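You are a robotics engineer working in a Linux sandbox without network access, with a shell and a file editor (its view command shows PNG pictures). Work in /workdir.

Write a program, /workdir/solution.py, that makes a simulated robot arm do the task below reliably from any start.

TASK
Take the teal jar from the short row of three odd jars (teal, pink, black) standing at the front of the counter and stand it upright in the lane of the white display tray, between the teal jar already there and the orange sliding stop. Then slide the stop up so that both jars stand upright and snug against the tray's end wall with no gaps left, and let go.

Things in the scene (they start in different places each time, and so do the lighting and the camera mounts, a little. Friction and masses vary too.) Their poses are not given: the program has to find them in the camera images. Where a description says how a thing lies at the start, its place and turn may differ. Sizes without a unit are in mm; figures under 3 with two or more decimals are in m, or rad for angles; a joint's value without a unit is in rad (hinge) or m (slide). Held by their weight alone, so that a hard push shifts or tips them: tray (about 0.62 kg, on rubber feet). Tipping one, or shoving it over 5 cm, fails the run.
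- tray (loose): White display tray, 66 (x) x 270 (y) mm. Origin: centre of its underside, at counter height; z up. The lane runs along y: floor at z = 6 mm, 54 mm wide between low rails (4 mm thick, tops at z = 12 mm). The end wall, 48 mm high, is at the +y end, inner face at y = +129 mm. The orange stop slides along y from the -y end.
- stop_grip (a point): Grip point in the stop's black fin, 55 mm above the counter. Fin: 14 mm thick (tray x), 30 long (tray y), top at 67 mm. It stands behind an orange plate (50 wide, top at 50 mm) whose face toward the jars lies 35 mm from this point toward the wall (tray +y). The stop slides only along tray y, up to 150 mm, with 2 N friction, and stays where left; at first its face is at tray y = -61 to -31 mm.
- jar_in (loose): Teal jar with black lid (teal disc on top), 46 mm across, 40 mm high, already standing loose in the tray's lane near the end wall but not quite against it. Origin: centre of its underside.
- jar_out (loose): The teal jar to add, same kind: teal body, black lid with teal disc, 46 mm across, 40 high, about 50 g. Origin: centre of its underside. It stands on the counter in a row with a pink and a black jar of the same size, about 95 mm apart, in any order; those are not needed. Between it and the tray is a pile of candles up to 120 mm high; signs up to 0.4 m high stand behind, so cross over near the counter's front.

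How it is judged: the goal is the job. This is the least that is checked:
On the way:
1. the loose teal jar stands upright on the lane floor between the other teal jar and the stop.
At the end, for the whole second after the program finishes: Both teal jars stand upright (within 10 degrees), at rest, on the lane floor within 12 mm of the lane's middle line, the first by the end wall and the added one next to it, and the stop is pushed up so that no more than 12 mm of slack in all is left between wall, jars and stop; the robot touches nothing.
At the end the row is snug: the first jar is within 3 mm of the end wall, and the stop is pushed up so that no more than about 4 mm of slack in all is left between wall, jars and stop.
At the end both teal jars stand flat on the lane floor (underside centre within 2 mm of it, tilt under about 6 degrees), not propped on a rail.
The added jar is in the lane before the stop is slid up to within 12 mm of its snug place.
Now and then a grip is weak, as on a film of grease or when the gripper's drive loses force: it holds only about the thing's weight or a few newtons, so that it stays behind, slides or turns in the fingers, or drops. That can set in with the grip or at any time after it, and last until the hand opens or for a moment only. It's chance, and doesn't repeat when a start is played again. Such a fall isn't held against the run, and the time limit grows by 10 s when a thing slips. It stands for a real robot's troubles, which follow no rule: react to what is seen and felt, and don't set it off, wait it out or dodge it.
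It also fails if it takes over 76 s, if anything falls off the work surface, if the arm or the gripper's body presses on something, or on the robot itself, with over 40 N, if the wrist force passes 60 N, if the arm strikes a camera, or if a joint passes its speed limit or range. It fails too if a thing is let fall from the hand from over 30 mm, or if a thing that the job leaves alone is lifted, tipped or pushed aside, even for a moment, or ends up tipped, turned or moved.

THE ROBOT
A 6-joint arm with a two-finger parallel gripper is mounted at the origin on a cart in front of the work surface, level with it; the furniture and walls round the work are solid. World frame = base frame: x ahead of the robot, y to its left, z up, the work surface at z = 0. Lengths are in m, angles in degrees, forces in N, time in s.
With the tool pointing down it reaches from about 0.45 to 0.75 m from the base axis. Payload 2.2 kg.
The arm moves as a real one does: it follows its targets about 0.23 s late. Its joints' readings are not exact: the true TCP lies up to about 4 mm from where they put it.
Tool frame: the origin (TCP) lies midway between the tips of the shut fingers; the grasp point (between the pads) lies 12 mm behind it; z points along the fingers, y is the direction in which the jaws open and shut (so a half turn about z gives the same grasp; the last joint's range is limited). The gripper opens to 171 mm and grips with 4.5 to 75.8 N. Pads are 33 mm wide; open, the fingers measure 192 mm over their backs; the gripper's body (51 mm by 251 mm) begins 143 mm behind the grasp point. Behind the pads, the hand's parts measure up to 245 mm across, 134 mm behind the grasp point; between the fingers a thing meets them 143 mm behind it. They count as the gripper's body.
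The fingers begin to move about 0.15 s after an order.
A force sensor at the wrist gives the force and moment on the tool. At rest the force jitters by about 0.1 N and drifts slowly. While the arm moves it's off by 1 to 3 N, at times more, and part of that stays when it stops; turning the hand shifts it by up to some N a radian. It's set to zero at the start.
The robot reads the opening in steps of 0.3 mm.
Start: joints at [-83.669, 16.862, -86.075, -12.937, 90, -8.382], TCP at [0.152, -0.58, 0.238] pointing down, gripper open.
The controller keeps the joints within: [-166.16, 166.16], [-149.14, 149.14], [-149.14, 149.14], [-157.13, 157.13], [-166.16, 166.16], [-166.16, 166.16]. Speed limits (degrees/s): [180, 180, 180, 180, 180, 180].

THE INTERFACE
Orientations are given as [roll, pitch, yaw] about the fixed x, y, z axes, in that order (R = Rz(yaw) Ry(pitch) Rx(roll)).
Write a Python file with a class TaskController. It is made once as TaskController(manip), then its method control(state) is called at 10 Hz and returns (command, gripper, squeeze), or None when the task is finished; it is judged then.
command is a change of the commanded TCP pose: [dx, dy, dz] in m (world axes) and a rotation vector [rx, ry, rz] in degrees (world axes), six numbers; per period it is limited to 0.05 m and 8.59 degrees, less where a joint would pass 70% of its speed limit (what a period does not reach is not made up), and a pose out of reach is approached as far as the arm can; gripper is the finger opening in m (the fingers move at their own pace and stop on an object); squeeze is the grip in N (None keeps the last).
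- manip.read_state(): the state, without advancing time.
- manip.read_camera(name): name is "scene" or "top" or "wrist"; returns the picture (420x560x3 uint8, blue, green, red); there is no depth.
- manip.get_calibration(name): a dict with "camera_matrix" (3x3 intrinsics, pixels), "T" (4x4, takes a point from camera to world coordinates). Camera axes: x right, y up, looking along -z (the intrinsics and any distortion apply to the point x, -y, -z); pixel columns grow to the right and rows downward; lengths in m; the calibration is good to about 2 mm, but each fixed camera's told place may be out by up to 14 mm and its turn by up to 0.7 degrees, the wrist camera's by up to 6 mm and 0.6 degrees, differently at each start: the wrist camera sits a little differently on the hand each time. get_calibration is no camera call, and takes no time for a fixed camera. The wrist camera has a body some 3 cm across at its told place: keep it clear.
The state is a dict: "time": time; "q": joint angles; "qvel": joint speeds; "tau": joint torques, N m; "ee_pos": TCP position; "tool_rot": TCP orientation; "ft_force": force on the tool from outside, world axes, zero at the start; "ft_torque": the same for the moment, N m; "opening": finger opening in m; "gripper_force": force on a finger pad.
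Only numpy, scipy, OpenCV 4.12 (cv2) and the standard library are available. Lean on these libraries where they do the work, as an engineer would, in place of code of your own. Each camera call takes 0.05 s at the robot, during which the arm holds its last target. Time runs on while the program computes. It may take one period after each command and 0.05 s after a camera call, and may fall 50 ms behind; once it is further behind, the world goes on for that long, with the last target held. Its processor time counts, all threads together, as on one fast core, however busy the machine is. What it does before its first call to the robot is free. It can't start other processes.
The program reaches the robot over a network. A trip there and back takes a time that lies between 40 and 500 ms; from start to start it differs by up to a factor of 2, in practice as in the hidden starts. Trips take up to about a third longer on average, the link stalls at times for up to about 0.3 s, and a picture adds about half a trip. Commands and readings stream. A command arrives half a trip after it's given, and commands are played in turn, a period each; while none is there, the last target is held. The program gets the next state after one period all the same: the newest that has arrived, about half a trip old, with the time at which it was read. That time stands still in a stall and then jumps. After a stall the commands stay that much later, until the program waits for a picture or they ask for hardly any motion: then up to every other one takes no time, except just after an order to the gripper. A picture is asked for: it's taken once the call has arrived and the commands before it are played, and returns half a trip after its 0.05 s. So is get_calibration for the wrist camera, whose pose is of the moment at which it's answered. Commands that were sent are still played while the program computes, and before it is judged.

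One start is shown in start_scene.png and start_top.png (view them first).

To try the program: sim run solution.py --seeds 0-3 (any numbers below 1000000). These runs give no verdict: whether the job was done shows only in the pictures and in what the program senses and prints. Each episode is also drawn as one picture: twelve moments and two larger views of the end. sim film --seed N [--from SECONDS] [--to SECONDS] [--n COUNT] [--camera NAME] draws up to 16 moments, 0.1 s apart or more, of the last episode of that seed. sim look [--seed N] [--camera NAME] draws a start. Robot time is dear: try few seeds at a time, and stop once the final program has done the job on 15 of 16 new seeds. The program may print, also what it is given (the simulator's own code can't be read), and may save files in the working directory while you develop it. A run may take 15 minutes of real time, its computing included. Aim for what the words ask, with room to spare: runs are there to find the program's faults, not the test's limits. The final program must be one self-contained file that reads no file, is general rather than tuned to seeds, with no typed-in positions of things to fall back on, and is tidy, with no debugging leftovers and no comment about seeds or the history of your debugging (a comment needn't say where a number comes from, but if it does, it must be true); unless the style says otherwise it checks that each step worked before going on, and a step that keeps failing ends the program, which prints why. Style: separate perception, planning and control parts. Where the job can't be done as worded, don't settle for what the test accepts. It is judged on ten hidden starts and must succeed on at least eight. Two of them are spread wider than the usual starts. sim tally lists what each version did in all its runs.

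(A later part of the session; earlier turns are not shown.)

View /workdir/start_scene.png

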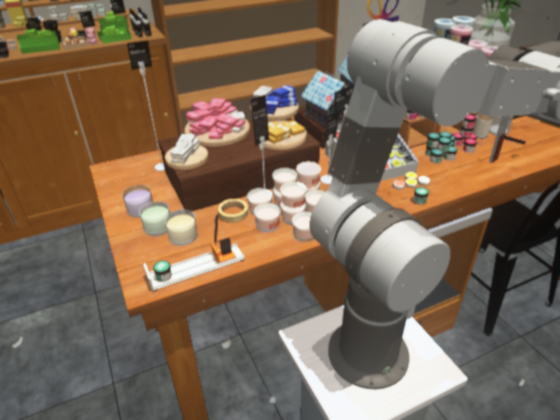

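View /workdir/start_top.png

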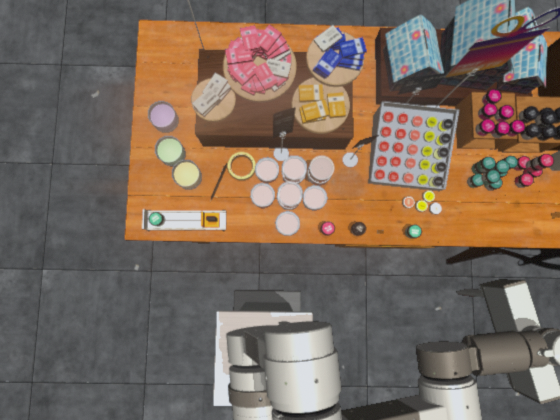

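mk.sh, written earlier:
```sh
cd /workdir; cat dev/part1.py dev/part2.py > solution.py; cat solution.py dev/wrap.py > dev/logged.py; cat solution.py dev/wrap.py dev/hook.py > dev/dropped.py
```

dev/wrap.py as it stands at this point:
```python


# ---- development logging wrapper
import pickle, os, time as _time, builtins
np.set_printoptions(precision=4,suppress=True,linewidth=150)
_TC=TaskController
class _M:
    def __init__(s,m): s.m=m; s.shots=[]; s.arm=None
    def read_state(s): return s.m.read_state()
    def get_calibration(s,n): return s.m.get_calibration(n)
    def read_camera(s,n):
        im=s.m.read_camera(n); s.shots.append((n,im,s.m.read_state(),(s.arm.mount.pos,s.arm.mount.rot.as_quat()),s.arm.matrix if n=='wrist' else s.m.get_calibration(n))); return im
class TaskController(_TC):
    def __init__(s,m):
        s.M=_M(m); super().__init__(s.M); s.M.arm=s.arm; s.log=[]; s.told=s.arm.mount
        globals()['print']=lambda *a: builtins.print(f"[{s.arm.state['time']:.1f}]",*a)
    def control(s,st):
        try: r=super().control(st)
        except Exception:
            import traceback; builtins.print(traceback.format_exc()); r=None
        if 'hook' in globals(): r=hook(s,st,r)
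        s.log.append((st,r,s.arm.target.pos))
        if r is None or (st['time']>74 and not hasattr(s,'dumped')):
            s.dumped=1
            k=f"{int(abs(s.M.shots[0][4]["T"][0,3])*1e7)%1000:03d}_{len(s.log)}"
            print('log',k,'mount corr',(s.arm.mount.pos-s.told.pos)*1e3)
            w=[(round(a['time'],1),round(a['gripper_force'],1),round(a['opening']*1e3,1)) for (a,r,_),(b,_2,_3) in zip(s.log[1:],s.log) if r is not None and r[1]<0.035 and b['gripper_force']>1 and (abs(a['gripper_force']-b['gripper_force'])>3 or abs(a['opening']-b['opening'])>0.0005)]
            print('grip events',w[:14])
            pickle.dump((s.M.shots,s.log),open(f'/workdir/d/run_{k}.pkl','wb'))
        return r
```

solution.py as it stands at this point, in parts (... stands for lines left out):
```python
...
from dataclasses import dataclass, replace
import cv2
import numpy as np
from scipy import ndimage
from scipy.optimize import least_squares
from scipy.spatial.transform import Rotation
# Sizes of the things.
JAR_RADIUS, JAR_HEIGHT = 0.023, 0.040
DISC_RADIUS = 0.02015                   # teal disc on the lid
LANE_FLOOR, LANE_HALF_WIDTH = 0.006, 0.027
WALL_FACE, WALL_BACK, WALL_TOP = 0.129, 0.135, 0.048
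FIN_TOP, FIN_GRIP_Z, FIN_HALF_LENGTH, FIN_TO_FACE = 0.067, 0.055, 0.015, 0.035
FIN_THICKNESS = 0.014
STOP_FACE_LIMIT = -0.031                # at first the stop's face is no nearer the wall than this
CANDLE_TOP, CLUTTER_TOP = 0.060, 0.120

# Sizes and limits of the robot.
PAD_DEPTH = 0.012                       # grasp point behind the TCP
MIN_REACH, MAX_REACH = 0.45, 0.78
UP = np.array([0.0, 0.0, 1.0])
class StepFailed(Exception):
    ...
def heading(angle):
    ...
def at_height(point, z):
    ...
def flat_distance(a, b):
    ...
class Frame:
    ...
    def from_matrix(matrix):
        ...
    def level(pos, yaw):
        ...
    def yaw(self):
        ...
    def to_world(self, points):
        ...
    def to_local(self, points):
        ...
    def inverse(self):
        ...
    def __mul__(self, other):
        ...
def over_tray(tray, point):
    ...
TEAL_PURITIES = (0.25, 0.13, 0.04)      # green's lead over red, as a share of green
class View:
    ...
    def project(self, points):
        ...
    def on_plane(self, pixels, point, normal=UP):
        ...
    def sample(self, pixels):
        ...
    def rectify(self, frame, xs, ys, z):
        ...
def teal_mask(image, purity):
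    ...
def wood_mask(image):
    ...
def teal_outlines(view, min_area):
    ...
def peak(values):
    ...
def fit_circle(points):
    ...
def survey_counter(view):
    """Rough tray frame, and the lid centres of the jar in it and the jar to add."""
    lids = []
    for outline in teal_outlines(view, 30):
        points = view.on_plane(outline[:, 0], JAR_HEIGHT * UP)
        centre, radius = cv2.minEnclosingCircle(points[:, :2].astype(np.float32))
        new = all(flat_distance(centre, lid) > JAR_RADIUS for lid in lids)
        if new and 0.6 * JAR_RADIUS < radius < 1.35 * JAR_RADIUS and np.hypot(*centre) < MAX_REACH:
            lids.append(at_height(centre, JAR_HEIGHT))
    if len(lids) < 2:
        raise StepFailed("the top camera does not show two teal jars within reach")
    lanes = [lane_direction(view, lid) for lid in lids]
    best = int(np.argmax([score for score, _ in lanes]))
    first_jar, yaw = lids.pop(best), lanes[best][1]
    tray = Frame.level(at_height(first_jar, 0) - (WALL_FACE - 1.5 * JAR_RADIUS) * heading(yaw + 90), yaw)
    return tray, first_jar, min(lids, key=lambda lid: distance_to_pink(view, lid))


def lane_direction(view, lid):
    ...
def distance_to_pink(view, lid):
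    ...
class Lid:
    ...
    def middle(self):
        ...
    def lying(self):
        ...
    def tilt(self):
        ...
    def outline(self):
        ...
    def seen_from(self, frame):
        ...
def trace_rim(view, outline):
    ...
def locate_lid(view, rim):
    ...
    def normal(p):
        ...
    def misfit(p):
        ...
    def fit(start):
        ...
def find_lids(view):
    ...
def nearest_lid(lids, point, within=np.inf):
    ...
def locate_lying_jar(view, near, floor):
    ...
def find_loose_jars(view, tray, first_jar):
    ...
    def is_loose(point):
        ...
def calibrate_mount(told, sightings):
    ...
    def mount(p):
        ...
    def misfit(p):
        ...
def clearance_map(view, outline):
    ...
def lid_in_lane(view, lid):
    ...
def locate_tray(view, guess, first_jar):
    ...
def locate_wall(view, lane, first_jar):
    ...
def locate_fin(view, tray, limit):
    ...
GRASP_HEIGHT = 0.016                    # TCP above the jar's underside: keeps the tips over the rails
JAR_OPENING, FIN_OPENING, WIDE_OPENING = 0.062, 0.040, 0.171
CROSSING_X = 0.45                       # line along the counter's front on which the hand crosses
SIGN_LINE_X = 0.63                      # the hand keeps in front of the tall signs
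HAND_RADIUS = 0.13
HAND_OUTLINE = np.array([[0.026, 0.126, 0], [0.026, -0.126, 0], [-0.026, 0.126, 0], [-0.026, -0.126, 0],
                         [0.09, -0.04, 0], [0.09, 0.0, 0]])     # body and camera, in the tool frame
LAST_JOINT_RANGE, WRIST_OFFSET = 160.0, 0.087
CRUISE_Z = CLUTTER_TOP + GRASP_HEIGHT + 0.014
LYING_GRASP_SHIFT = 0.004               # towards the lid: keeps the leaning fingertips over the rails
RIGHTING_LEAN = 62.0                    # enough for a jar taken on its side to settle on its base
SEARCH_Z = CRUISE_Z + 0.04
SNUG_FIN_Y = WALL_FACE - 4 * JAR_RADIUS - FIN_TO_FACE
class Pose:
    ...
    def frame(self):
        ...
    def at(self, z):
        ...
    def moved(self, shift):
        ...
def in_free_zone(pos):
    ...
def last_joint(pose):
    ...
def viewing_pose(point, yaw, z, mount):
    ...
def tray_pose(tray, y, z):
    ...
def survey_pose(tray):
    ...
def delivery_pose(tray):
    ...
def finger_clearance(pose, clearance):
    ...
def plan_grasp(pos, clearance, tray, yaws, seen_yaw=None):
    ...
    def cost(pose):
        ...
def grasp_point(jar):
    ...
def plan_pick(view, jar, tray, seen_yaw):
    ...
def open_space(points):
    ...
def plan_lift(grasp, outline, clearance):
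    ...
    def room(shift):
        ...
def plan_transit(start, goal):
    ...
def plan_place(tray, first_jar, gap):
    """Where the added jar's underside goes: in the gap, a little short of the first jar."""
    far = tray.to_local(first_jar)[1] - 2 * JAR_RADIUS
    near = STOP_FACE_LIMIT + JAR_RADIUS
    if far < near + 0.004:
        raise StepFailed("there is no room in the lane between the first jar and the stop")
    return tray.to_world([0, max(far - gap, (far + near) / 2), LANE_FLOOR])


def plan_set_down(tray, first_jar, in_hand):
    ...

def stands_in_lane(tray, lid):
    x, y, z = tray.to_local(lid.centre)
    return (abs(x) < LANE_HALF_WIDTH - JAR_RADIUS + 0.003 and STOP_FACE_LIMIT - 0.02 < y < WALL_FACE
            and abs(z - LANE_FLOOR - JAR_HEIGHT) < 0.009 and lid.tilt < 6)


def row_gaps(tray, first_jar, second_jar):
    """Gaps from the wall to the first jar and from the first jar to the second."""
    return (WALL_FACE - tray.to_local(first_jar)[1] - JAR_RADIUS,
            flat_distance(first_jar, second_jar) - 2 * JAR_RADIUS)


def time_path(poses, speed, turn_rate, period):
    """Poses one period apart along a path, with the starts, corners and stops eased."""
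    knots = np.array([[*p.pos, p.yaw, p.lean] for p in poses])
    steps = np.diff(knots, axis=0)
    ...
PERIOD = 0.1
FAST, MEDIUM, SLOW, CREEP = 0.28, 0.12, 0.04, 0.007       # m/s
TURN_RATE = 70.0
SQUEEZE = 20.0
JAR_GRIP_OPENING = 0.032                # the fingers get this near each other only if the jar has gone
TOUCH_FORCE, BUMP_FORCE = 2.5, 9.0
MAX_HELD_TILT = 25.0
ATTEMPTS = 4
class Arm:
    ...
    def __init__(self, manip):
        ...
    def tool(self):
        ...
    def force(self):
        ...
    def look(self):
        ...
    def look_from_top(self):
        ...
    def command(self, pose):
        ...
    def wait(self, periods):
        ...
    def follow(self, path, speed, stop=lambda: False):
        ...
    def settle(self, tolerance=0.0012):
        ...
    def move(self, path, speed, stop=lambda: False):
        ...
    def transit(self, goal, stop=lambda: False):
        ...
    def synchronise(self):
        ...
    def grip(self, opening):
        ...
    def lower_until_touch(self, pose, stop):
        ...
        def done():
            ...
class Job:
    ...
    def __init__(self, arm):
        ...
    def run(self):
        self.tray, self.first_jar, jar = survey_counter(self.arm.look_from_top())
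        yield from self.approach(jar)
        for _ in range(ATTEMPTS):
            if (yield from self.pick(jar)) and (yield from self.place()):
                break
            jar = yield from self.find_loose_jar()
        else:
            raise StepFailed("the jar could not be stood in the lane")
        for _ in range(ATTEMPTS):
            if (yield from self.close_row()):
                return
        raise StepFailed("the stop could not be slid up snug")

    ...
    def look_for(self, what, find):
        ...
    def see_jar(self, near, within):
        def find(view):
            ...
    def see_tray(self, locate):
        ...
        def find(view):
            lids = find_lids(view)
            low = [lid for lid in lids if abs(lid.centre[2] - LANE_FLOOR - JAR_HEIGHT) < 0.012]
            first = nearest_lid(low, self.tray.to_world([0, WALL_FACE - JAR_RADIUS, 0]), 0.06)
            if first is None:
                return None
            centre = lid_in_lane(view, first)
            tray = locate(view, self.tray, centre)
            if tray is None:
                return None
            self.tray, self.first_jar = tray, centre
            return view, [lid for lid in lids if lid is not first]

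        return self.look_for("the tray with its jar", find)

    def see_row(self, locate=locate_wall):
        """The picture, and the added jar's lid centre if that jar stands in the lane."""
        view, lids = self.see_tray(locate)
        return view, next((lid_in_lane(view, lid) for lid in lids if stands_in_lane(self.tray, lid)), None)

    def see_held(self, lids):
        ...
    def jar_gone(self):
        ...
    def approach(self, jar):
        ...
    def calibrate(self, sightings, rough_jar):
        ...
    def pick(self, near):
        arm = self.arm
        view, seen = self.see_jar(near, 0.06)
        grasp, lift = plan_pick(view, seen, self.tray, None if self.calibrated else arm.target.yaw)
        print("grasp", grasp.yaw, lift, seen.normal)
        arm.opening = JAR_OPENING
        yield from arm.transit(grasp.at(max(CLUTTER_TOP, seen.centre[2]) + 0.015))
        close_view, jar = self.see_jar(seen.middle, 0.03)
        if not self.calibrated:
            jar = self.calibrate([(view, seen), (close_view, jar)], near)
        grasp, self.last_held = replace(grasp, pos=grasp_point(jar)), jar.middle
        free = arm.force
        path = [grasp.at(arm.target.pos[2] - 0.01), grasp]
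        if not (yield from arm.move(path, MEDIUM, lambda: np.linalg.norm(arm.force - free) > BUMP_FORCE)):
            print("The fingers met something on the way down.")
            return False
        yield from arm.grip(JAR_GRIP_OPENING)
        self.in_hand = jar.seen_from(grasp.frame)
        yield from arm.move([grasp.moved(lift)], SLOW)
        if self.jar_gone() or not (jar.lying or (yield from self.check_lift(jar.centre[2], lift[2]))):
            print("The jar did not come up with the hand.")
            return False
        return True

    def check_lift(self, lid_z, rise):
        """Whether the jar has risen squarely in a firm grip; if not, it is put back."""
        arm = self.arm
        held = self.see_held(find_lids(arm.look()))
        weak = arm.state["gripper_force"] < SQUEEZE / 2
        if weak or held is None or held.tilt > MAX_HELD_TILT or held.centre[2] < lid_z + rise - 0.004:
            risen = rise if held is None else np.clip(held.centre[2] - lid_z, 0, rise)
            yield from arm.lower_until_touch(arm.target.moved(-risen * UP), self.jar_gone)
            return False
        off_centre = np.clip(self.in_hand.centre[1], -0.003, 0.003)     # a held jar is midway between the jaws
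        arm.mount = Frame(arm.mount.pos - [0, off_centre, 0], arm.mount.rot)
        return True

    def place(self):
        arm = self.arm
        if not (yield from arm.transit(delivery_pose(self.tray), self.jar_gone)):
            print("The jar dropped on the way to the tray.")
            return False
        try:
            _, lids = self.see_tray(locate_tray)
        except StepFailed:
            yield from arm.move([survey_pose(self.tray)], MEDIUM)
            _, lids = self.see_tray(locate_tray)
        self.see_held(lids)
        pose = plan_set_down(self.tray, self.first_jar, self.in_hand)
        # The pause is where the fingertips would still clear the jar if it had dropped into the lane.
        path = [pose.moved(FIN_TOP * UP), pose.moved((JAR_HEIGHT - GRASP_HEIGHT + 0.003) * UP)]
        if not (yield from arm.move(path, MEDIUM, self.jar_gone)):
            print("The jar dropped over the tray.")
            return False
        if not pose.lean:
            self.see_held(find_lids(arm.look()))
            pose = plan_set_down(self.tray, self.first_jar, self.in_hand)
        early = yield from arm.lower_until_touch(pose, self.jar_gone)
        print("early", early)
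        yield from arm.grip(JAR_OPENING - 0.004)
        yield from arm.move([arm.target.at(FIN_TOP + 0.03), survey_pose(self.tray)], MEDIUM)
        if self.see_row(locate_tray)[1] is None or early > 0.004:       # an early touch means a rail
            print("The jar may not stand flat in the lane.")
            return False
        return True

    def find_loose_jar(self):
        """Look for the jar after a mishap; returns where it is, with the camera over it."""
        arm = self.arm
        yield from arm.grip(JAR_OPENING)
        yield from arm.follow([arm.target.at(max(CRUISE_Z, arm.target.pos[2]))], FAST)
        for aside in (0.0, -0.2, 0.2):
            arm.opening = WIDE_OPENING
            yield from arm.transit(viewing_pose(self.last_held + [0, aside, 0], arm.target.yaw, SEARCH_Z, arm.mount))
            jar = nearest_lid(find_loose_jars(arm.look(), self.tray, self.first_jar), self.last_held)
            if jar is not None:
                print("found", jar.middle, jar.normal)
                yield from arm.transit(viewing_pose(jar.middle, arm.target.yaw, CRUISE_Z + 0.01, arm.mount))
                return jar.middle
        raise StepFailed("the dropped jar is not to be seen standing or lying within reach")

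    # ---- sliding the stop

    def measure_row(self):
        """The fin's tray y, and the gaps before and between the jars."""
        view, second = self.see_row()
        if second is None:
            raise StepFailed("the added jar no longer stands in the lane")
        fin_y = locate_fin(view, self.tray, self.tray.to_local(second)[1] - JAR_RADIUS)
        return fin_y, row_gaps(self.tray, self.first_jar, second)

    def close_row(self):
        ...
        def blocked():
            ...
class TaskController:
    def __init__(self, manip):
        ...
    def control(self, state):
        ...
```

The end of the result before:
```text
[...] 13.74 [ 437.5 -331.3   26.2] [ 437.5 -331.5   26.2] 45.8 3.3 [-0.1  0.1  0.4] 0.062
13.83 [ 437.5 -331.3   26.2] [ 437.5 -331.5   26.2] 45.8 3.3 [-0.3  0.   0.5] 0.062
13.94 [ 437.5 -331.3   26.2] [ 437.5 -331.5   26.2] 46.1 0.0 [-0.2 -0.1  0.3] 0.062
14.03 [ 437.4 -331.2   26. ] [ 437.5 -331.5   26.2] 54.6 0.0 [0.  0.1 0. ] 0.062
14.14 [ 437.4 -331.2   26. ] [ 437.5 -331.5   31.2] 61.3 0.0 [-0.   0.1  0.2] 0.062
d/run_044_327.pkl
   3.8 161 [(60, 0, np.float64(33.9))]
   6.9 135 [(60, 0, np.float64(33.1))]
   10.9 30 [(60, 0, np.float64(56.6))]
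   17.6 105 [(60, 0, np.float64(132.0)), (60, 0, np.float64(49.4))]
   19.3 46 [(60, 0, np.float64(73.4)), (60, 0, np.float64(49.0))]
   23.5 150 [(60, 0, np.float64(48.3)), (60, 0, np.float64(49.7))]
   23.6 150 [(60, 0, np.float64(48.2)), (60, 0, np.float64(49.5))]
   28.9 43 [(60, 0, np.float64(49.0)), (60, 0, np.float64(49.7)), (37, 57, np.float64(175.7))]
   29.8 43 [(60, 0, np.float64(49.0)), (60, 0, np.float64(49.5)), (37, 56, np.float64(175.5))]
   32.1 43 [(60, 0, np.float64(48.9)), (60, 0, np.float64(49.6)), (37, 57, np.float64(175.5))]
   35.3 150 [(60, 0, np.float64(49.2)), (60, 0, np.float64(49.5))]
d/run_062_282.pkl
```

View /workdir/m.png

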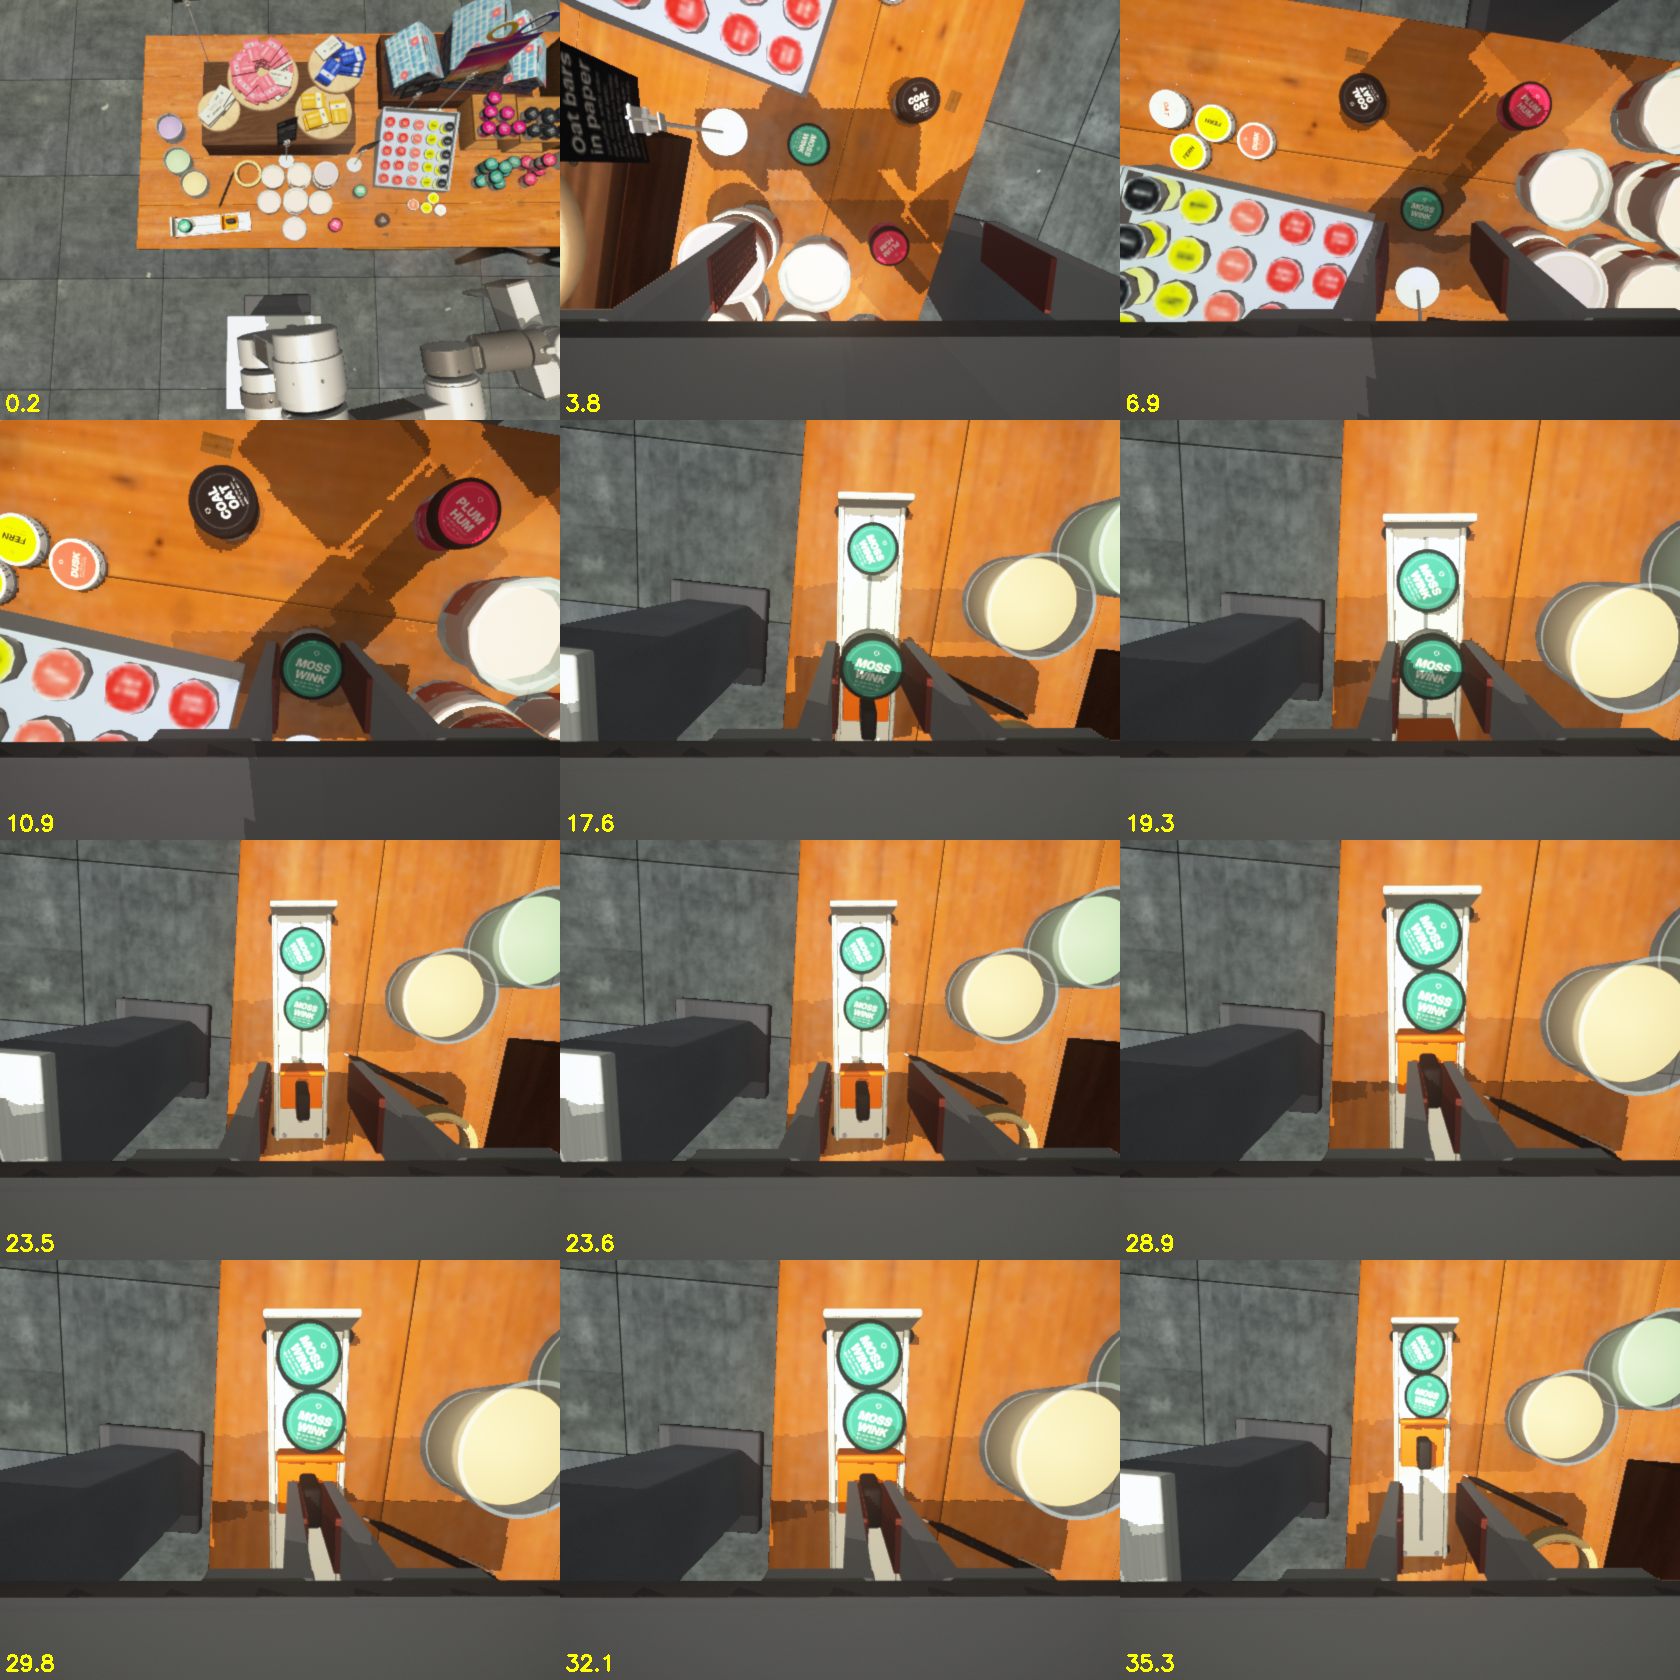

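```bash
cd /workdir; python3 - <<'E'
s=open('dev/part2.py').read()
def rep(a,b):
    global s
    assert a in s,a
    s=s.replace(a,b)
rep("return tray.to_world([0, max(far - gap, (far + near) / 2), LANE_FLOOR])","return tray.to_world([0, max(far - gap, (far + near) / 2), first_jar[2] - JAR_HEIGHT])")
rep("tray, centre\n","tray, at_height(centre, first.centre[2])\n")
rep("self.tray.to_world([0, WALL_FACE - JAR_RADIUS, 0]), 0.06)","self.tray.to_world([0, FIRST_JAR_Y, 0]), 0.035)")
rep("yield from arm.lower_until_touch(arm.target.moved(-risen * UP), self.jar_gone)","yield from arm.move([arm.target.moved(-risen * UP)], SLOW)")
rep('''def row_gaps(tray, first_jar, second_jar):
    """Gaps from the wall to the first jar and from the first jar to the second."""
    return (WALL_FACE - tray.to_local(first_jar)[1] - JAR_RADIUS,
            flat_distance(first_jar, second_jar) - 2 * JAR_RADIUS)
''','''def wall_gap(tray, first_jar):
    return WALL_FACE - tray.to_local(first_jar)[1] - JAR_RADIUS


def row_is_snug(tray, first_jar, second_jar, fin_y):
    between = flat_distance(first_jar, second_jar) - 2 * JAR_RADIUS
    return wall_gap(tray, first_jar) < 0.0012 and between < 0.0015 and SNUG_FIN_Y - fin_y < 0.0025
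''')
a=s.index("    def measure_row"); b=s.index("class TaskController")
s=s[:a]+'''    def see_stop(self):
        """From the survey pose: the added jar's lid centre and the fin's tray y."""
        view, second = self.see_row(locate_wall)
        if second is None:
            raise StepFailed("the added jar no longer stands in the lane")
        fin_y = locate_fin(view, self.tray, self.tray.to_local(second)[1] - JAR_RADIUS)
        if fin_y is None:
            raise StepFailed("the wrist camera does not show the stop")
        return second, fin_y

    def close_row(self):
        for _ in range(ATTEMPTS):
            second, fin_y = self.see_stop()
            if row_is_snug(self.tray, self.first_jar, second, fin_y):
                return
            yield from self.slide_stop(fin_y)
        if not row_is_snug(self.tray, self.first_jar, *self.see_stop()):
            raise StepFailed("the stop could not be slid up snug")

    def slide_stop(self, fin_y):
        """Take the fin, slide it until the first jar meets the wall, let go and withdraw."""
        arm = self.arm
        grip_z = FIN_GRIP_Z - PAD_DEPTH
        arm.opening = FIN_OPENING
        yield from arm.move([tray_pose(self.tray, fin_y, z) for z in (FIN_TOP + 0.03, grip_z)], MEDIUM)
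        free, along = arm.force, heading(self.tray.yaw + 90)

        def blocked():
            return (free - arm.force) @ along > BUMP_FORCE

        yield from arm.grip(0.0)
        if abs(arm.state["opening"] - FIN_THICKNESS) < 0.004:
            yield from arm.move([tray_pose(self.tray, max(fin_y + 0.002, SNUG_FIN_Y - 0.006), grip_z)], SLOW, blocked)
            for _ in range(ATTEMPTS):       # the first jar moves only once the gaps behind it are shut
                self.see_tray(locate_wall)
                gap = wall_gap(self.tray, self.first_jar)
                if gap < 0.0006 or blocked():
                    break
                yield from arm.move([arm.target.moved((gap + 0.0008) * along)], CREEP, blocked)
        else:
            print("The fingers missed the stop's fin.")
        yield from arm.grip(FIN_OPENING)
        yield from arm.move([arm.target.at(FIN_TOP + 0.025), survey_pose(self.tray)], MEDIUM)


'''+s[b:]
rep('''        for _ in range(ATTEMPTS):
            if (yield from self.close_row()):
                return
        raise StepFailed("the stop could not be slid up snug")

    # ---- looking''','''        yield from self.close_row()
        print("Done: both jars stand snug in the lane.")

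    # ---- looking''')
rep("def see_row(self, locate=locate_wall)","def see_row(self, locate)")
rep('        print("early", early)\n','')
rep('        print("grasp", grasp.yaw, lift, seen.normal)\n','')
rep('                print("found", jar.middle, jar.normal)\n','')
rep("The jar did not come up with the hand.","The jar did not come up in a firm grip.")
open('dev/part2.py','w').write(s)
s=open('dev/part1.py').read()
rep("(WALL_FACE - 1.5 * JAR_RADIUS) * heading","FIRST_JAR_Y * heading")
rep("STOP_FACE_LIMIT =","FIRST_JAR_Y = WALL_FACE - 1.5 * JAR_RADIUS      # tray y of a jar near the wall but not against it\nSTOP_FACE_LIMIT =")
open('dev/part1.py','w').write(s)
s=open('dev/wrap.py').read()
s=s.replace("class TaskController(_TC):","""_snug=row_is_snug
def row_is_snug(t,a,b,f):
    print('row: wall gap %.1f between %.1f slack %.1f x %.1f %.1f'%(wall_gap(t,a)*1e3,(flat_distance(a,b)-.046)*1e3,(SNUG_FIN_Y-f)*1e3,t.to_local(a)[0]*1e3,t.to_local(b)[0]*1e3),t.pos[:2]); return _snug(t,a,b,f)
_low=Arm.lower_until_touch
def _l(s,*a):
    e=yield from _low(s,*a); print('early %.1f'%(e*1e3)); return e
Arm.lower_until_touch=_l
class TaskController(_TC):""")
open('dev/wrap.py','w').write(s)
E
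sh dev/mk.sh; cat solution.py; python3 -m pyflakes solution.py 2>/dev/null; awk 'length>120{print FILENAME": "FNR}' solution.py
```

```text
"""Add the loose teal jar to the display tray's lane and slide the stop up snug.

The file has three parts: perception (pictures to poses), planning (poses to
grasps and paths) and control (paths to commands, and the job's sequence).
Lengths are in m, angles in degrees, forces in N.
"""
from dataclasses import dataclass, replace

import cv2
import numpy as np
from scipy import ndimage
from scipy.optimize import least_squares
from scipy.spatial.transform import Rotation

# Sizes of the things.
JAR_RADIUS, JAR_HEIGHT = 0.023, 0.040
DISC_RADIUS = 0.02015                   # teal disc on the lid
LANE_FLOOR, LANE_HALF_WIDTH = 0.006, 0.027
WALL_FACE, WALL_BACK, WALL_TOP = 0.129, 0.135, 0.048
FIN_TOP, FIN_GRIP_Z, FIN_HALF_LENGTH, FIN_TO_FACE = 0.067, 0.055, 0.015, 0.035
FIN_THICKNESS = 0.014
FIRST_JAR_Y = WALL_FACE - 1.5 * JAR_RADIUS      # tray y of a jar near the wall but not against it
STOP_FACE_LIMIT = -0.031                # at first the stop's face is no nearer the wall than this
CANDLE_TOP, CLUTTER_TOP = 0.060, 0.120

# Sizes and limits of the robot.
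PAD_DEPTH = 0.012                       # grasp point behind the TCP
MIN_REACH, MAX_REACH = 0.45, 0.78
UP = np.array([0.0, 0.0, 1.0])


class StepFailed(Exception):
    """A step cannot be completed; the message says why."""


def heading(angle):
    """Horizontal unit vector at an angle from world x."""
    return np.array([np.cos(np.radians(angle)), np.sin(np.radians(angle)), 0.0])


def at_height(point, z):
    return np.array([point[0], point[1], z])


def flat_distance(a, b):
    return float(np.hypot(a[0] - b[0], a[1] - b[1]))


@dataclass(frozen=True)
class Frame:
    """A rigid pose: takes local points to the parent frame."""
    pos: np.ndarray
    rot: Rotation

    @staticmethod
    def from_matrix(matrix):
        return Frame(np.array(matrix[:3, 3]), Rotation.from_matrix(matrix[:3, :3]))

    @staticmethod
    def level(pos, yaw):
        return Frame(np.array(pos, float), Rotation.from_euler("z", yaw, degrees=True))

    @property
    def yaw(self):
        x_axis = self.rot.apply([1, 0, 0])
        return float(np.degrees(np.arctan2(x_axis[1], x_axis[0])))

    def to_world(self, points):
        return np.asarray(points) @ self.rot.as_matrix().T + self.pos

    def to_local(self, points):
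        return (np.asarray(points) - self.pos) @ self.rot.as_matrix()

    def inverse(self):
        return Frame(self.to_local(np.zeros(3)), self.rot.inv())

    def __mul__(self, other):
        return Frame(self.to_world(other.pos), self.rot * other.rot)


def over_tray(tray, point):
    x, y, _ = tray.to_local(point)
    return abs(x) < LANE_HALF_WIDTH + 0.018 and abs(y) < WALL_BACK


# ============================================================== perception

TEAL_PURITIES = (0.25, 0.13, 0.04)      # green's lead over red, as a share of green


@dataclass(frozen=True)
class View:
    """A picture with the pose of its camera and, for the wrist camera, of the tool."""
    image: np.ndarray
    matrix: np.ndarray
    camera: Frame
    tool: Frame = None

    def project(self, points):
        p = self.camera.to_local(points) * [1, -1, -1]
        return (p / p[..., 2:] @ self.matrix.T)[..., :2]

    def on_plane(self, pixels, point, normal=UP):
        """Where the rays through some pixels meet a plane."""
        pixels = np.asarray(pixels, float)
        rays = np.concatenate([pixels, np.ones_like(pixels[..., :1])], -1)
        rays = rays @ np.linalg.inv(self.matrix).T * [1, -1, -1] @ self.camera.rot.as_matrix().T
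        return self.camera.pos + rays * ((point - self.camera.pos) @ normal / (rays @ normal))[..., None]

    def sample(self, pixels):
        u, v = np.moveaxis(pixels.astype(np.float32), -1, 0)
        return cv2.remap(self.image, u, v, cv2.INTER_LINEAR)

    def rectify(self, frame, xs, ys, z):
        """Colours on a horizontal grid of a frame, indexed [x, y]; black where unseen."""
        x, y = np.meshgrid(xs, ys, indexing="ij")
        return self.sample(self.project(frame.to_world(np.dstack([x, y, np.full_like(x, z)]))))


def teal_mask(image, purity):
    b, g, r = cv2.split(image)
    return ((g - r > purity * g + 5) & (b - r > (purity - 0.17) * g) & (g > 0.92 * b)).astype(np.uint8)


def wood_mask(image):
    """Bare counter, in light or shade, told from all else by its colour ratios."""
    b, g, r = cv2.split(np.log(image + 4))
    red, yellow = r - g, g - b
    woody = (red > 0.3) & (red < 0.9) & (yellow > 0.4)
    if not woody.any():
        return woody
    return (abs(red - np.median(red[woody])) < 0.2) & (yellow > 0.25 * np.median(yellow[woody]))


def teal_outlines(view, min_area):
    """Outlines of teal blobs: first the vivid ones, then all again down to those washed out by glare."""
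    for purity in TEAL_PURITIES:
        contours, _ = cv2.findContours(teal_mask(view.image, purity), cv2.RETR_LIST, cv2.CHAIN_APPROX_NONE)
        outer = [c for c in contours if cv2.contourArea(c, oriented=True) <= 0]
        yield from (c for c in outer if cv2.contourArea(cv2.convexHull(c)) >= min_area)


def peak(values):
    """Sub-sample index of the maximum along the last axis."""
    i = np.argmax(values[..., 1:-1], -1)[..., None] + 1
    a, b, c = (np.take_along_axis(values, i + k, -1)[..., 0] for k in (-1, 0, 1))
    return i[..., 0] + np.clip(0.5 * (a - c) / np.minimum(a - 2 * b + c, -1e-9), -1, 1)


def fit_circle(points):
    """Centre and radius of the circle through the x, y of some points."""
    xy = points[:, :2]
    fit = np.linalg.lstsq(np.c_[2 * xy, np.ones(len(xy))], (xy ** 2).sum(1), rcond=None)[0]
    return fit[:2], np.sqrt(fit[2] + fit[:2] @ fit[:2])


# ---- overview from the top camera

def survey_counter(view):
    """Rough tray frame, and the lid centres of the jar in it and the jar to add."""
    lids = []
    for outline in teal_outlines(view, 30):
        points = view.on_plane(outline[:, 0], JAR_HEIGHT * UP)
        centre, radius = cv2.minEnclosingCircle(points[:, :2].astype(np.float32))
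        new = all(flat_distance(centre, lid) > JAR_RADIUS for lid in lids)
        if new and 0.6 * JAR_RADIUS < radius < 1.35 * JAR_RADIUS and np.hypot(*centre) < MAX_REACH:
            lids.append(at_height(centre, JAR_HEIGHT))
    if len(lids) < 2:
        raise StepFailed("the top camera does not show two teal jars within reach")
    lanes = [lane_direction(view, lid) for lid in lids]
    best = int(np.argmax([score for score, _ in lanes]))
    first_jar, yaw = lids.pop(best), lanes[best][1]
    tray = Frame.level(at_height(first_jar, 0) - FIRST_JAR_Y * heading(yaw + 90), yaw)
    return tray, first_jar, min(lids, key=lambda lid: distance_to_pink(view, lid))


def lane_direction(view, lid):
    """Contrast and tray yaw of the best white strip that leads away from a jar."""
    along = np.arange(-0.115, -0.03, 0.005)
    across = np.array([-0.048, -0.040, -0.024, -0.012, 0.012, 0.024, 0.040, 0.048])
    yaws = np.arange(-90.0, 91.0)
    scores = []
    for yaw in yaws:
        frame = Frame.level(at_height(lid, 0), yaw)
        strip = view.rectify(frame, across, along, LANE_FLOOR).min(2).mean(1)
        scores.append(strip[2:6].mean() - strip[[0, 1, 6, 7]].mean())
    scores = ndimage.gaussian_filter1d(scores, 3)
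    return scores.max(), yaws[scores.argmax()]


def distance_to_pink(view, lid):
    """The jar to take is the one that stands by the pink jar."""
    b, g, r = cv2.split(view.image)
    pink = np.argwhere((r > 1.8 * g + 10) & (b > g))[:, ::-1]
    return np.linalg.norm(view.on_plane(pink, lid) - lid, axis=1).min(initial=1.0)


# ---- jars in the wrist camera

@dataclass(frozen=True)
class Lid:
    """A teal jar, given by the pose of its lid's disc and, if that is in view, its rim in pixels."""
    centre: np.ndarray
    normal: np.ndarray
    rim: np.ndarray = None

    @property
    def middle(self):
        return self.centre - JAR_HEIGHT / 2 * self.normal

    @property
    def lying(self):
        return self.tilt > 45

    @property
    def tilt(self):
        return float(np.degrees(np.arccos(np.clip(self.normal[2], -1, 1))))

    @property
    def outline(self):
        """Points round the jar's top and bottom edges."""
        turn = Rotation.align_vectors([self.normal], [UP])[0]
        ring = self.centre + turn.apply([JAR_RADIUS * heading(a) for a in range(0, 360, 15)])
        return np.vstack([ring, ring - JAR_HEIGHT * self.normal])

    def seen_from(self, frame):
        return Lid(frame.to_local(self.centre), frame.rot.inv().apply(self.normal))


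def trace_rim(view, outline):
    """Sub-pixel points where a teal blob meets a black rim, or None if it is no lid."""
    hull = np.zeros(view.image.shape[:2], np.uint8)
    cv2.fillConvexPoly(hull, cv2.convexHull(outline), 1)
    ellipse = cv2.fitEllipse(cv2.findContours(hull, cv2.RETR_EXTERNAL, cv2.CHAIN_APPROX_NONE)[0][0])
    centre, (width, height), turn = ellipse
    angles = np.linspace(0, 2 * np.pi, 60, endpoint=False)
    spokes = np.c_[width / 2 * np.cos(angles), height / 2 * np.sin(angles), 0 * angles]
    spokes = Rotation.from_euler("z", turn, degrees=True).apply(spokes)[:, :2]
    scales = np.linspace(0.85, 1.15, 31)
    colours = view.sample(centre + spokes[:, None] * scales[:, None])
    teal = np.maximum(colours[..., 1] - colours[..., 2], 0)
    edge = peak(-ndimage.gaussian_filter1d(teal, 2.5, axis=1, order=1, mode="nearest"))
    rim = centre + spokes * np.interp(edge, np.arange(len(scales)), scales)[:, None]
    outward = spokes / np.linalg.norm(spokes, axis=1, keepdims=True)
    inner, outer = view.sample(np.stack([rim - 1.2 * outward, rim + 1.2 * outward]))
    black = outer[:, 1] < 0.7 * inner[:, 1]
    return rim[black] if black.mean() > 0.55 else None


def locate_lid(view, rim):
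    """Pose of a disc from its rim: taken as level unless a tilted one fits far better."""
    plane = view.camera.pos - 0.2 * UP
    centre, radius = fit_circle(view.on_plane(rim, plane))
    guess = view.camera.pos + (at_height(centre, plane[2]) - view.camera.pos) * DISC_RADIUS / radius

    def normal(p):
        return Rotation.from_rotvec([p[3], p[4], 0]).apply(UP) if len(p) > 3 else UP

    def misfit(p):
        return (np.linalg.norm(view.on_plane(rim, p[:3], normal(p)) - p[:3], axis=1) - DISC_RADIUS) * 1e3

    def fit(start):
        return least_squares(misfit, start, loss="cauchy", f_scale=0.2, x_scale="jac", max_nfev=20)

    best = fit(guess)
    if np.median(abs(best.fun)) > 0.15:
        tilted = min((fit(np.r_[guess, 0.5 * heading(a)[:2]]) for a in (0, 120, 240)), key=lambda f: f.cost)
        if tilted.cost < 0.5 * best.cost:
            best = tilted
    good = abs(best.fun) < 0.5
    return Lid(best.x[:3], normal(best.x), rim[good]) if good.mean() > 0.7 else None


def find_lids(view):
    lids = []
    for outline in teal_outlines(view, 300):
        middle = tuple(outline[:, 0].mean(0))
        if any(cv2.pointPolygonTest(lid.rim.astype(np.float32), middle, False) > 0 for lid in lids):
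            continue
        rim = trace_rim(view, outline)
        lid = None if rim is None else locate_lid(view, rim)
        if lid is not None:
            lids.append(lid)
    return lids


def nearest_lid(lids, point, within=np.inf):
    near = [lid for lid in lids if flat_distance(lid.middle, point) < within]
    return min(near, key=lambda lid: flat_distance(lid.middle, point), default=None)


def locate_lying_jar(view, near, floor):
    """A jar on its side near a point, as the best match of a black band beside a teal one."""
    step, span = 0.001, 0.05
    offsets = np.arange(-span, span, step)
    best = (0.55, None)
    for yaw in range(0, 360, 5):
        frame = Frame.level(at_height(near, 0), yaw)
        colours = view.rectify(frame, offsets, offsets, floor + 1.25 * JAR_RADIUS)
        black = np.clip(np.log(90 / (colours.max(2) + 1)), 0, 1) * (colours.max(2) > 0)
        band, around = cv2.blur(black, (43, 13)), cv2.blur(black, (55, 23))
        body = np.roll(cv2.blur(teal_mask(colours, TEAL_PURITIES[1]).astype(np.float32), (39, 19)), 17, axis=0)
        score = (2 * band - 1.8 * around + np.minimum(body, 0.2) + 0.3 * body)[25:-15, 20:-20]
        i, j = np.unravel_index(score.argmax(), score.shape)
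        if score[i, j] > best[0]:
            top = frame.to_world([offsets[i + 25] + 0.007, offsets[j + 20], floor + JAR_RADIUS])
            best = (score[i, j], Lid(top, heading(yaw)))
    return best[1]


def find_loose_jars(view, tray, first_jar):
    """Teal jars within reach, standing or lying, other than the tray's first jar."""
    def is_loose(point):
        return np.hypot(*point[:2]) < MAX_REACH and flat_distance(point, first_jar) > 1.3 * JAR_RADIUS

    jars = [lid for lid in find_lids(view) if not lid.lying and 0 < lid.middle[2] < CLUTTER_TOP]
    tried = [first_jar - JAR_HEIGHT / 2 * UP] + [jar.middle for jar in jars]
    jars = [jar for jar in jars if is_loose(jar.middle)]
    for outline in [] if jars else teal_outlines(view, 50):
        points = view.on_plane(outline[:, 0], JAR_RADIUS * UP)
        spot = points.mean(0)
        small = np.linalg.norm(points - spot, axis=1).max() < 1.5 * JAR_RADIUS
        new = np.linalg.norm(view.on_plane(view.project(tried), spot) - spot, axis=1).min() > 0.033
        if small and new and is_loose(spot):
            tried.append(spot)
            lying = locate_lying_jar(view, spot, LANE_FLOOR if over_tray(tray, spot) else 0.0)
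            if lying is not None:
                return [lying]
    return jars


def calibrate_mount(told, sightings):
    """The wrist camera's pose on the hand, from (view, lid) pairs of one jar on the counter."""
    def mount(p):
        return Frame(told.pos + p[:3], Rotation.from_rotvec(p[3:6]) * told.rot)

    def misfit(p):
        errors = [p[:3] / 0.004, p[3:6] / np.radians(0.4)]
        for view, lid in sightings:
            moved = replace(view, camera=view.tool * mount(p))
            centre, radius = fit_circle(moved.on_plane(lid.rim, JAR_HEIGHT * UP))
            errors += [(centre - p[6:]) / 0.0005, [(radius - DISC_RADIUS) / 0.0001]]
        return np.concatenate(errors)

    return mount(least_squares(misfit, np.r_[np.zeros(6), sightings[0][1].centre[:2]], method="lm").x)


def clearance_map(view, outline):
    """A function that gives the distance from points near a jar to the nearest other thing.

    outline: points whose hull is the jar itself.
    """
    step, span = 0.001, 0.11
    offsets = np.arange(-span, span, step)
    frame = Frame.level(at_height(outline.mean(0), 0), 0)
    jar = np.zeros(view.image.shape[:2], np.uint8)
    cv2.fillConvexPoly(jar, cv2.convexHull(np.rint(view.project(outline)).astype(np.int32)), 1)
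    wood = wood_mask(view.image)
    other = ~wood & (cv2.dilate(jar, np.ones((5, 5), np.uint8)) == 0)
    pale = other & (view.image.min(2) > 0.45 * np.median(view.image[..., 2][wood]))
    masks = replace(view, image=np.dstack([~other, pale, wood]).astype(np.float32))
    ground = masks.rectify(frame, offsets, offsets, 0.0) > 0.5
< truncated lines 363-660 >
..., self.state["tool_rot"], degrees=True))

    @property
    def force(self):
        return np.array(self.state["ft_force"])

    def look(self):
        image = self.manip.read_camera("wrist").astype(np.float32)
        self.state = self.manip.read_state()
        return View(image, self.matrix, self.tool * self.mount, self.tool)

    def look_from_top(self):
        calibration = self.manip.get_calibration("top")
        return View(self.manip.read_camera("top").astype(np.float32), np.array(calibration["camera_matrix"]),
                    Frame.from_matrix(np.array(calibration["T"])))

    def command(self, pose):
        turn = (pose.frame.rot * self.target.frame.rot.inv()).as_rotvec(degrees=True)
        change = np.r_[pose.pos - self.target.pos, turn]
        self.target = pose
        return change, self.opening, self.squeeze

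    def wait(self, periods):
        for _ in range(periods):
            yield self.command(self.target)

    def follow(self, path, speed, stop=lambda: False):
        """Send a path; returns whether it was sent to its end before stop() held."""
        for pose in time_path([self.target, *path], speed, TURN_RATE, PERIOD):
            if stop():
                return False
            yield self.command(pose)
        return True

    def settle(self, tolerance=0.0012):
        """Wait until the arm has come to rest at its target, or for long at rest elsewhere."""
        began = resting_since = self.state["time"]
        while self.state["time"] < began + 4.0:
            before = self.state
            yield from self.wait(1)
            elapsed = self.state["time"] - before["time"]
            if elapsed <= 0:
                continue
            moving = np.linalg.norm(self.tool.pos - before["ee_pos"]) > 0.004 * elapsed + 5e-5
            if moving or np.abs(self.state["qvel"]).max() > 1.5:
                resting_since = self.state["time"]
            elif (np.linalg.norm(self.tool.pos - self.target.pos) < tolerance
                  or self.state["time"] > resting_since + 1.5):
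                return

    def move(self, path, speed, stop=lambda: False):
        done = yield from self.follow(path, speed, stop)
        yield from self.settle()
        return done and not stop()

    def transit(self, goal, stop=lambda: False):
        """Rise straight up, then go over the clutter to a pose."""
        if self.target.pos[2] < CRUISE_Z - 0.01:
            if not (yield from self.follow([self.target.at(CRUISE_Z)], FAST, stop)):
                return False
        return (yield from self.move(plan_transit(self.target, goal), FAST, stop))

    def synchronise(self):
        """Take the resting arm's reading as its target, which cannot be read directly."""
        yield from self.settle(tolerance=0.004)
        yield from self.wait(2)
        self.target = replace(self.target, pos=self.tool.pos)

    def grip(self, opening):
        """Set the fingers and wait until they get there or stop on something."""
        self.opening = opening
        start = steady = self.state
        while self.state["time"] < start["time"] + 3.0:
            yield from self.wait(1)
            now = self.state
            if abs(now["opening"] - steady["opening"]) > 0.0007:
                steady = now
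            holding = opening < start["opening"] and now["gripper_force"] > 0.8 * self.squeeze
            stalled = steady is not start and now["time"] > steady["time"] + 0.3
            if abs(now["opening"] - opening) < 0.002 or holding or stalled:
                return

    def lower_until_touch(self, pose, stop):
        """Come down on a surface expected at a pose, and rest on it without pressing.

        Returns how far above that pose the arm stopped.
        """
        free = self.force[2]

        def done():
            return self.force[2] - free > TOUCH_FORCE or stop()

        yield from self.follow([pose.at(self.target.pos[2] - 0.005), pose.moved(0.004 * UP)], SLOW, done)
        yield from self.follow([pose.moved(-0.004 * UP)], CREEP, done)
        for _ in range(10):
            if not done():
                yield from self.wait(1)
        yield from self.follow([self.target.at(self.tool.pos[2])], SLOW)
        return self.target.pos[2] - pose.pos[2]


class Job:
    """The job's steps. Each one checks its result and is tried again a few times if it failed."""

    def __init__(self, arm):
        self.arm = arm
        self.calibrated = False
        self.tray = self.first_jar = None
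        self.in_hand = None             # the held jar, in the tool frame
        self.last_held = None           # where the jar was last known to be

    def run(self):
        self.tray, self.first_jar, jar = survey_counter(self.arm.look_from_top())
        yield from self.approach(jar)
        for _ in range(ATTEMPTS):
            if (yield from self.pick(jar)) and (yield from self.place()):
                break
            jar = yield from self.find_loose_jar()
        else:
            raise StepFailed("the jar could not be stood in the lane")
        yield from self.close_row()
        print("Done: both jars stand snug in the lane.")

    # ---- looking

    def look_for(self, what, find):
        """Take wrist pictures until find(view) gives something."""
        for _ in range(3):
            found = find(self.arm.look())
            if found is not None:
                return found
        raise StepFailed(f"the wrist camera does not show {what}")

    def see_jar(self, near, within):
        def find(view):
            jar = nearest_lid(find_loose_jars(view, self.tray, self.first_jar), near, within)
            return None if jar is None else (view, jar)

        return self.look_for("the teal jar where it was expected", find)

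    def see_tray(self, locate):
        """Update the tray and its first jar; returns the picture and the other lids in it."""
        def find(view):
            lids = find_lids(view)
            low = [lid for lid in lids if abs(lid.centre[2] - LANE_FLOOR - JAR_HEIGHT) < 0.012]
            first = nearest_lid(low, self.tray.to_world([0, FIRST_JAR_Y, 0]), 0.035)
            if first is None:
                return None
            centre = lid_in_lane(view, first)
            tray = locate(view, self.tray, centre)
            if tray is None:
                return None
            self.tray, self.first_jar = tray, at_height(centre, first.centre[2])
            return view, [lid for lid in lids if lid is not first]

        return self.look_for("the tray with its jar", find)

    def see_row(self, locate):
        """The picture, and the added jar's lid centre if that jar stands in the lane."""
        view, lids = self.see_tray(locate)
        return view, next((lid_in_lane(view, lid) for lid in lids if stands_in_lane(self.tray, lid)), None)

    def see_held(self, lids):
        """Update how the jar sits in the fingers; returns its lid if that is in view."""
        tool = self.arm.tool
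        expected = tool.to_world(self.in_hand.centre)
        held = next((lid for lid in lids if np.linalg.norm(lid.centre - expected) < 0.03 and not lid.lying), None)
        if held is not None:
            self.in_hand = held.seen_from(tool)
        return held

    def jar_gone(self):
        gone = self.arm.state["opening"] < JAR_GRIP_OPENING + 0.004
        if not gone:
            self.last_held = self.arm.tool.pos
        return gone

    # ---- adding the jar

    def approach(self, jar):
        arm = self.arm
        view = viewing_pose(jar, arm.target.yaw, CRUISE_Z + 0.01, arm.mount)
        halfway = arm.target.moved(at_height(view.pos - arm.target.pos, 0) / 2)
        yield from arm.follow([halfway, view], FAST)
        yield from arm.synchronise()

    def calibrate(self, sightings, rough_jar):
        """Correct the wrist camera's mount, and with it what the top camera gave."""
        self.arm.mount, self.calibrated = calibrate_mount(self.arm.mount, sightings), True
        view, lid = sightings[-1]
        lid = locate_lid(replace(view, camera=view.tool * self.arm.mount), lid.rim)
        shift = at_height(lid.centre - rough_jar, 0)
        self.tray, self.first_jar = Frame(self.tray.pos + shift, self.tray.rot), self.first_jar + shift
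        return lid

    def pick(self, near):
        arm = self.arm
        view, seen = self.see_jar(near, 0.06)
        grasp, lift = plan_pick(view, seen, self.tray, None if self.calibrated else arm.target.yaw)
        arm.opening = JAR_OPENING
        yield from arm.transit(grasp.at(max(CLUTTER_TOP, seen.centre[2]) + 0.015))
        close_view, jar = self.see_jar(seen.middle, 0.03)
        if not self.calibrated:
            jar = self.calibrate([(view, seen), (close_view, jar)], near)
        grasp, self.last_held = replace(grasp, pos=grasp_point(jar)), jar.middle
        free = arm.force
        path = [grasp.at(arm.target.pos[2] - 0.01), grasp]
        if not (yield from arm.move(path, MEDIUM, lambda: np.linalg.norm(arm.force - free) > BUMP_FORCE)):
            print("The fingers met something on the way down.")
            return False
        yield from arm.grip(JAR_GRIP_OPENING)
        self.in_hand = jar.seen_from(grasp.frame)
        yield from arm.move([grasp.moved(lift)], SLOW)
        if self.jar_gone() or not (jar.lying or (yield from self.check_lift(jar.centre[2], lift[2]))):
            print("The jar did not come up in a firm grip.")
            return False
        return True

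    def check_lift(self, lid_z, rise):
        """Whether the jar has risen squarely in a firm grip; if not, it is put back."""
        arm = self.arm
        held = self.see_held(find_lids(arm.look()))
        weak = arm.state["gripper_force"] < SQUEEZE / 2
        if weak or held is None or held.tilt > MAX_HELD_TILT or held.centre[2] < lid_z + rise - 0.004:
            risen = rise if held is None else np.clip(held.centre[2] - lid_z, 0, rise)
            yield from arm.move([arm.target.moved(-risen * UP)], SLOW)
            return False
        off_centre = np.clip(self.in_hand.centre[1], -0.003, 0.003)     # a held jar is midway between the jaws
        arm.mount = Frame(arm.mount.pos - [0, off_centre, 0], arm.mount.rot)
        return True

    def place(self):
        arm = self.arm
        if not (yield from arm.transit(delivery_pose(self.tray), self.jar_gone)):
            print("The jar dropped on the way to the tray.")
            return False
        try:
            _, lids = self.see_tray(locate_tray)
        except StepFailed:
            yield from arm.move([survey_pose(self.tray)], MEDIUM)
            _, lids = self.see_tray(locate_tray)
        self.see_held(lids)
        pose = plan_set_down(self.tray, self.first_jar, self.in_hand)
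        # The pause is where the fingertips would still clear the jar if it had dropped into the lane.
        path = [pose.moved(FIN_TOP * UP), pose.moved((JAR_HEIGHT - GRASP_HEIGHT + 0.003) * UP)]
        if not (yield from arm.move(path, MEDIUM, self.jar_gone)):
            print("The jar dropped over the tray.")
            return False
        if not pose.lean:
            self.see_held(find_lids(arm.look()))
            pose = plan_set_down(self.tray, self.first_jar, self.in_hand)
        early = yield from arm.lower_until_touch(pose, self.jar_gone)
        yield from arm.grip(JAR_OPENING - 0.004)
        yield from arm.move([arm.target.at(FIN_TOP + 0.03), survey_pose(self.tray)], MEDIUM)
        if self.see_row(locate_tray)[1] is None or early > 0.004:       # an early touch means a rail
            print("The jar may not stand flat in the lane.")
            return False
        return True

    def find_loose_jar(self):
        """Look for the jar after a mishap; returns where it is, with the camera over it."""
        arm = self.arm
        yield from arm.grip(JAR_OPENING)
        yield from arm.follow([arm.target.at(max(CRUISE_Z, arm.target.pos[2]))], FAST)
        for aside in (0.0, -0.2, 0.2):
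            arm.opening = WIDE_OPENING
            yield from arm.transit(viewing_pose(self.last_held + [0, aside, 0], arm.target.yaw, SEARCH_Z, arm.mount))
            jar = nearest_lid(find_loose_jars(arm.look(), self.tray, self.first_jar), self.last_held)
            if jar is not None:
                yield from arm.transit(viewing_pose(jar.middle, arm.target.yaw, CRUISE_Z + 0.01, arm.mount))
                return jar.middle
        raise StepFailed("the dropped jar is not to be seen standing or lying within reach")

    # ---- sliding the stop

    def see_stop(self):
        """From the survey pose: the added jar's lid centre and the fin's tray y."""
        view, second = self.see_row(locate_wall)
        if second is None:
            raise StepFailed("the added jar no longer stands in the lane")
        fin_y = locate_fin(view, self.tray, self.tray.to_local(second)[1] - JAR_RADIUS)
        if fin_y is None:
            raise StepFailed("the wrist camera does not show the stop")
        return second, fin_y

    def close_row(self):
        for _ in range(ATTEMPTS):
            second, fin_y = self.see_stop()
            if row_is_snug(self.tray, self.first_jar, second, fin_y):
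                return
            yield from self.slide_stop(fin_y)
        if not row_is_snug(self.tray, self.first_jar, *self.see_stop()):
            raise StepFailed("the stop could not be slid up snug")

    def slide_stop(self, fin_y):
        """Take the fin, slide it until the first jar meets the wall, let go and withdraw."""
        arm = self.arm
        grip_z = FIN_GRIP_Z - PAD_DEPTH
        arm.opening = FIN_OPENING
        yield from arm.move([tray_pose(self.tray, fin_y, z) for z in (FIN_TOP + 0.03, grip_z)], MEDIUM)
        free, along = arm.force, heading(self.tray.yaw + 90)

        def blocked():
            return (free - arm.force) @ along > BUMP_FORCE

        yield from arm.grip(0.0)
        if abs(arm.state["opening"] - FIN_THICKNESS) < 0.004:
            yield from arm.move([tray_pose(self.tray, max(fin_y + 0.002, SNUG_FIN_Y - 0.006), grip_z)], SLOW, blocked)
            for _ in range(ATTEMPTS):       # the first jar moves only once the gaps behind it are shut
                self.see_tray(locate_wall)
                gap = wall_gap(self.tray, self.first_jar)
                if gap < 0.0006 or blocked():
                    break
                yield from arm.move([arm.target.moved((gap + 0.0008) * along)], CREEP, blocked)
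        else:
            print("The fingers missed the stop's fin.")
        yield from arm.grip(FIN_OPENING)
        yield from arm.move([arm.target.at(FIN_TOP + 0.025), survey_pose(self.tray)], MEDIUM)


class TaskController:
    def __init__(self, manip):
        self.arm = Arm(manip)
        self.steps = Job(self.arm).run()

    def control(self, state):
        self.arm.state = state
        try:
            return next(self.steps, None)
        except StepFailed as reason:
            print(f"Stopped: {reason}.")
            return None
```

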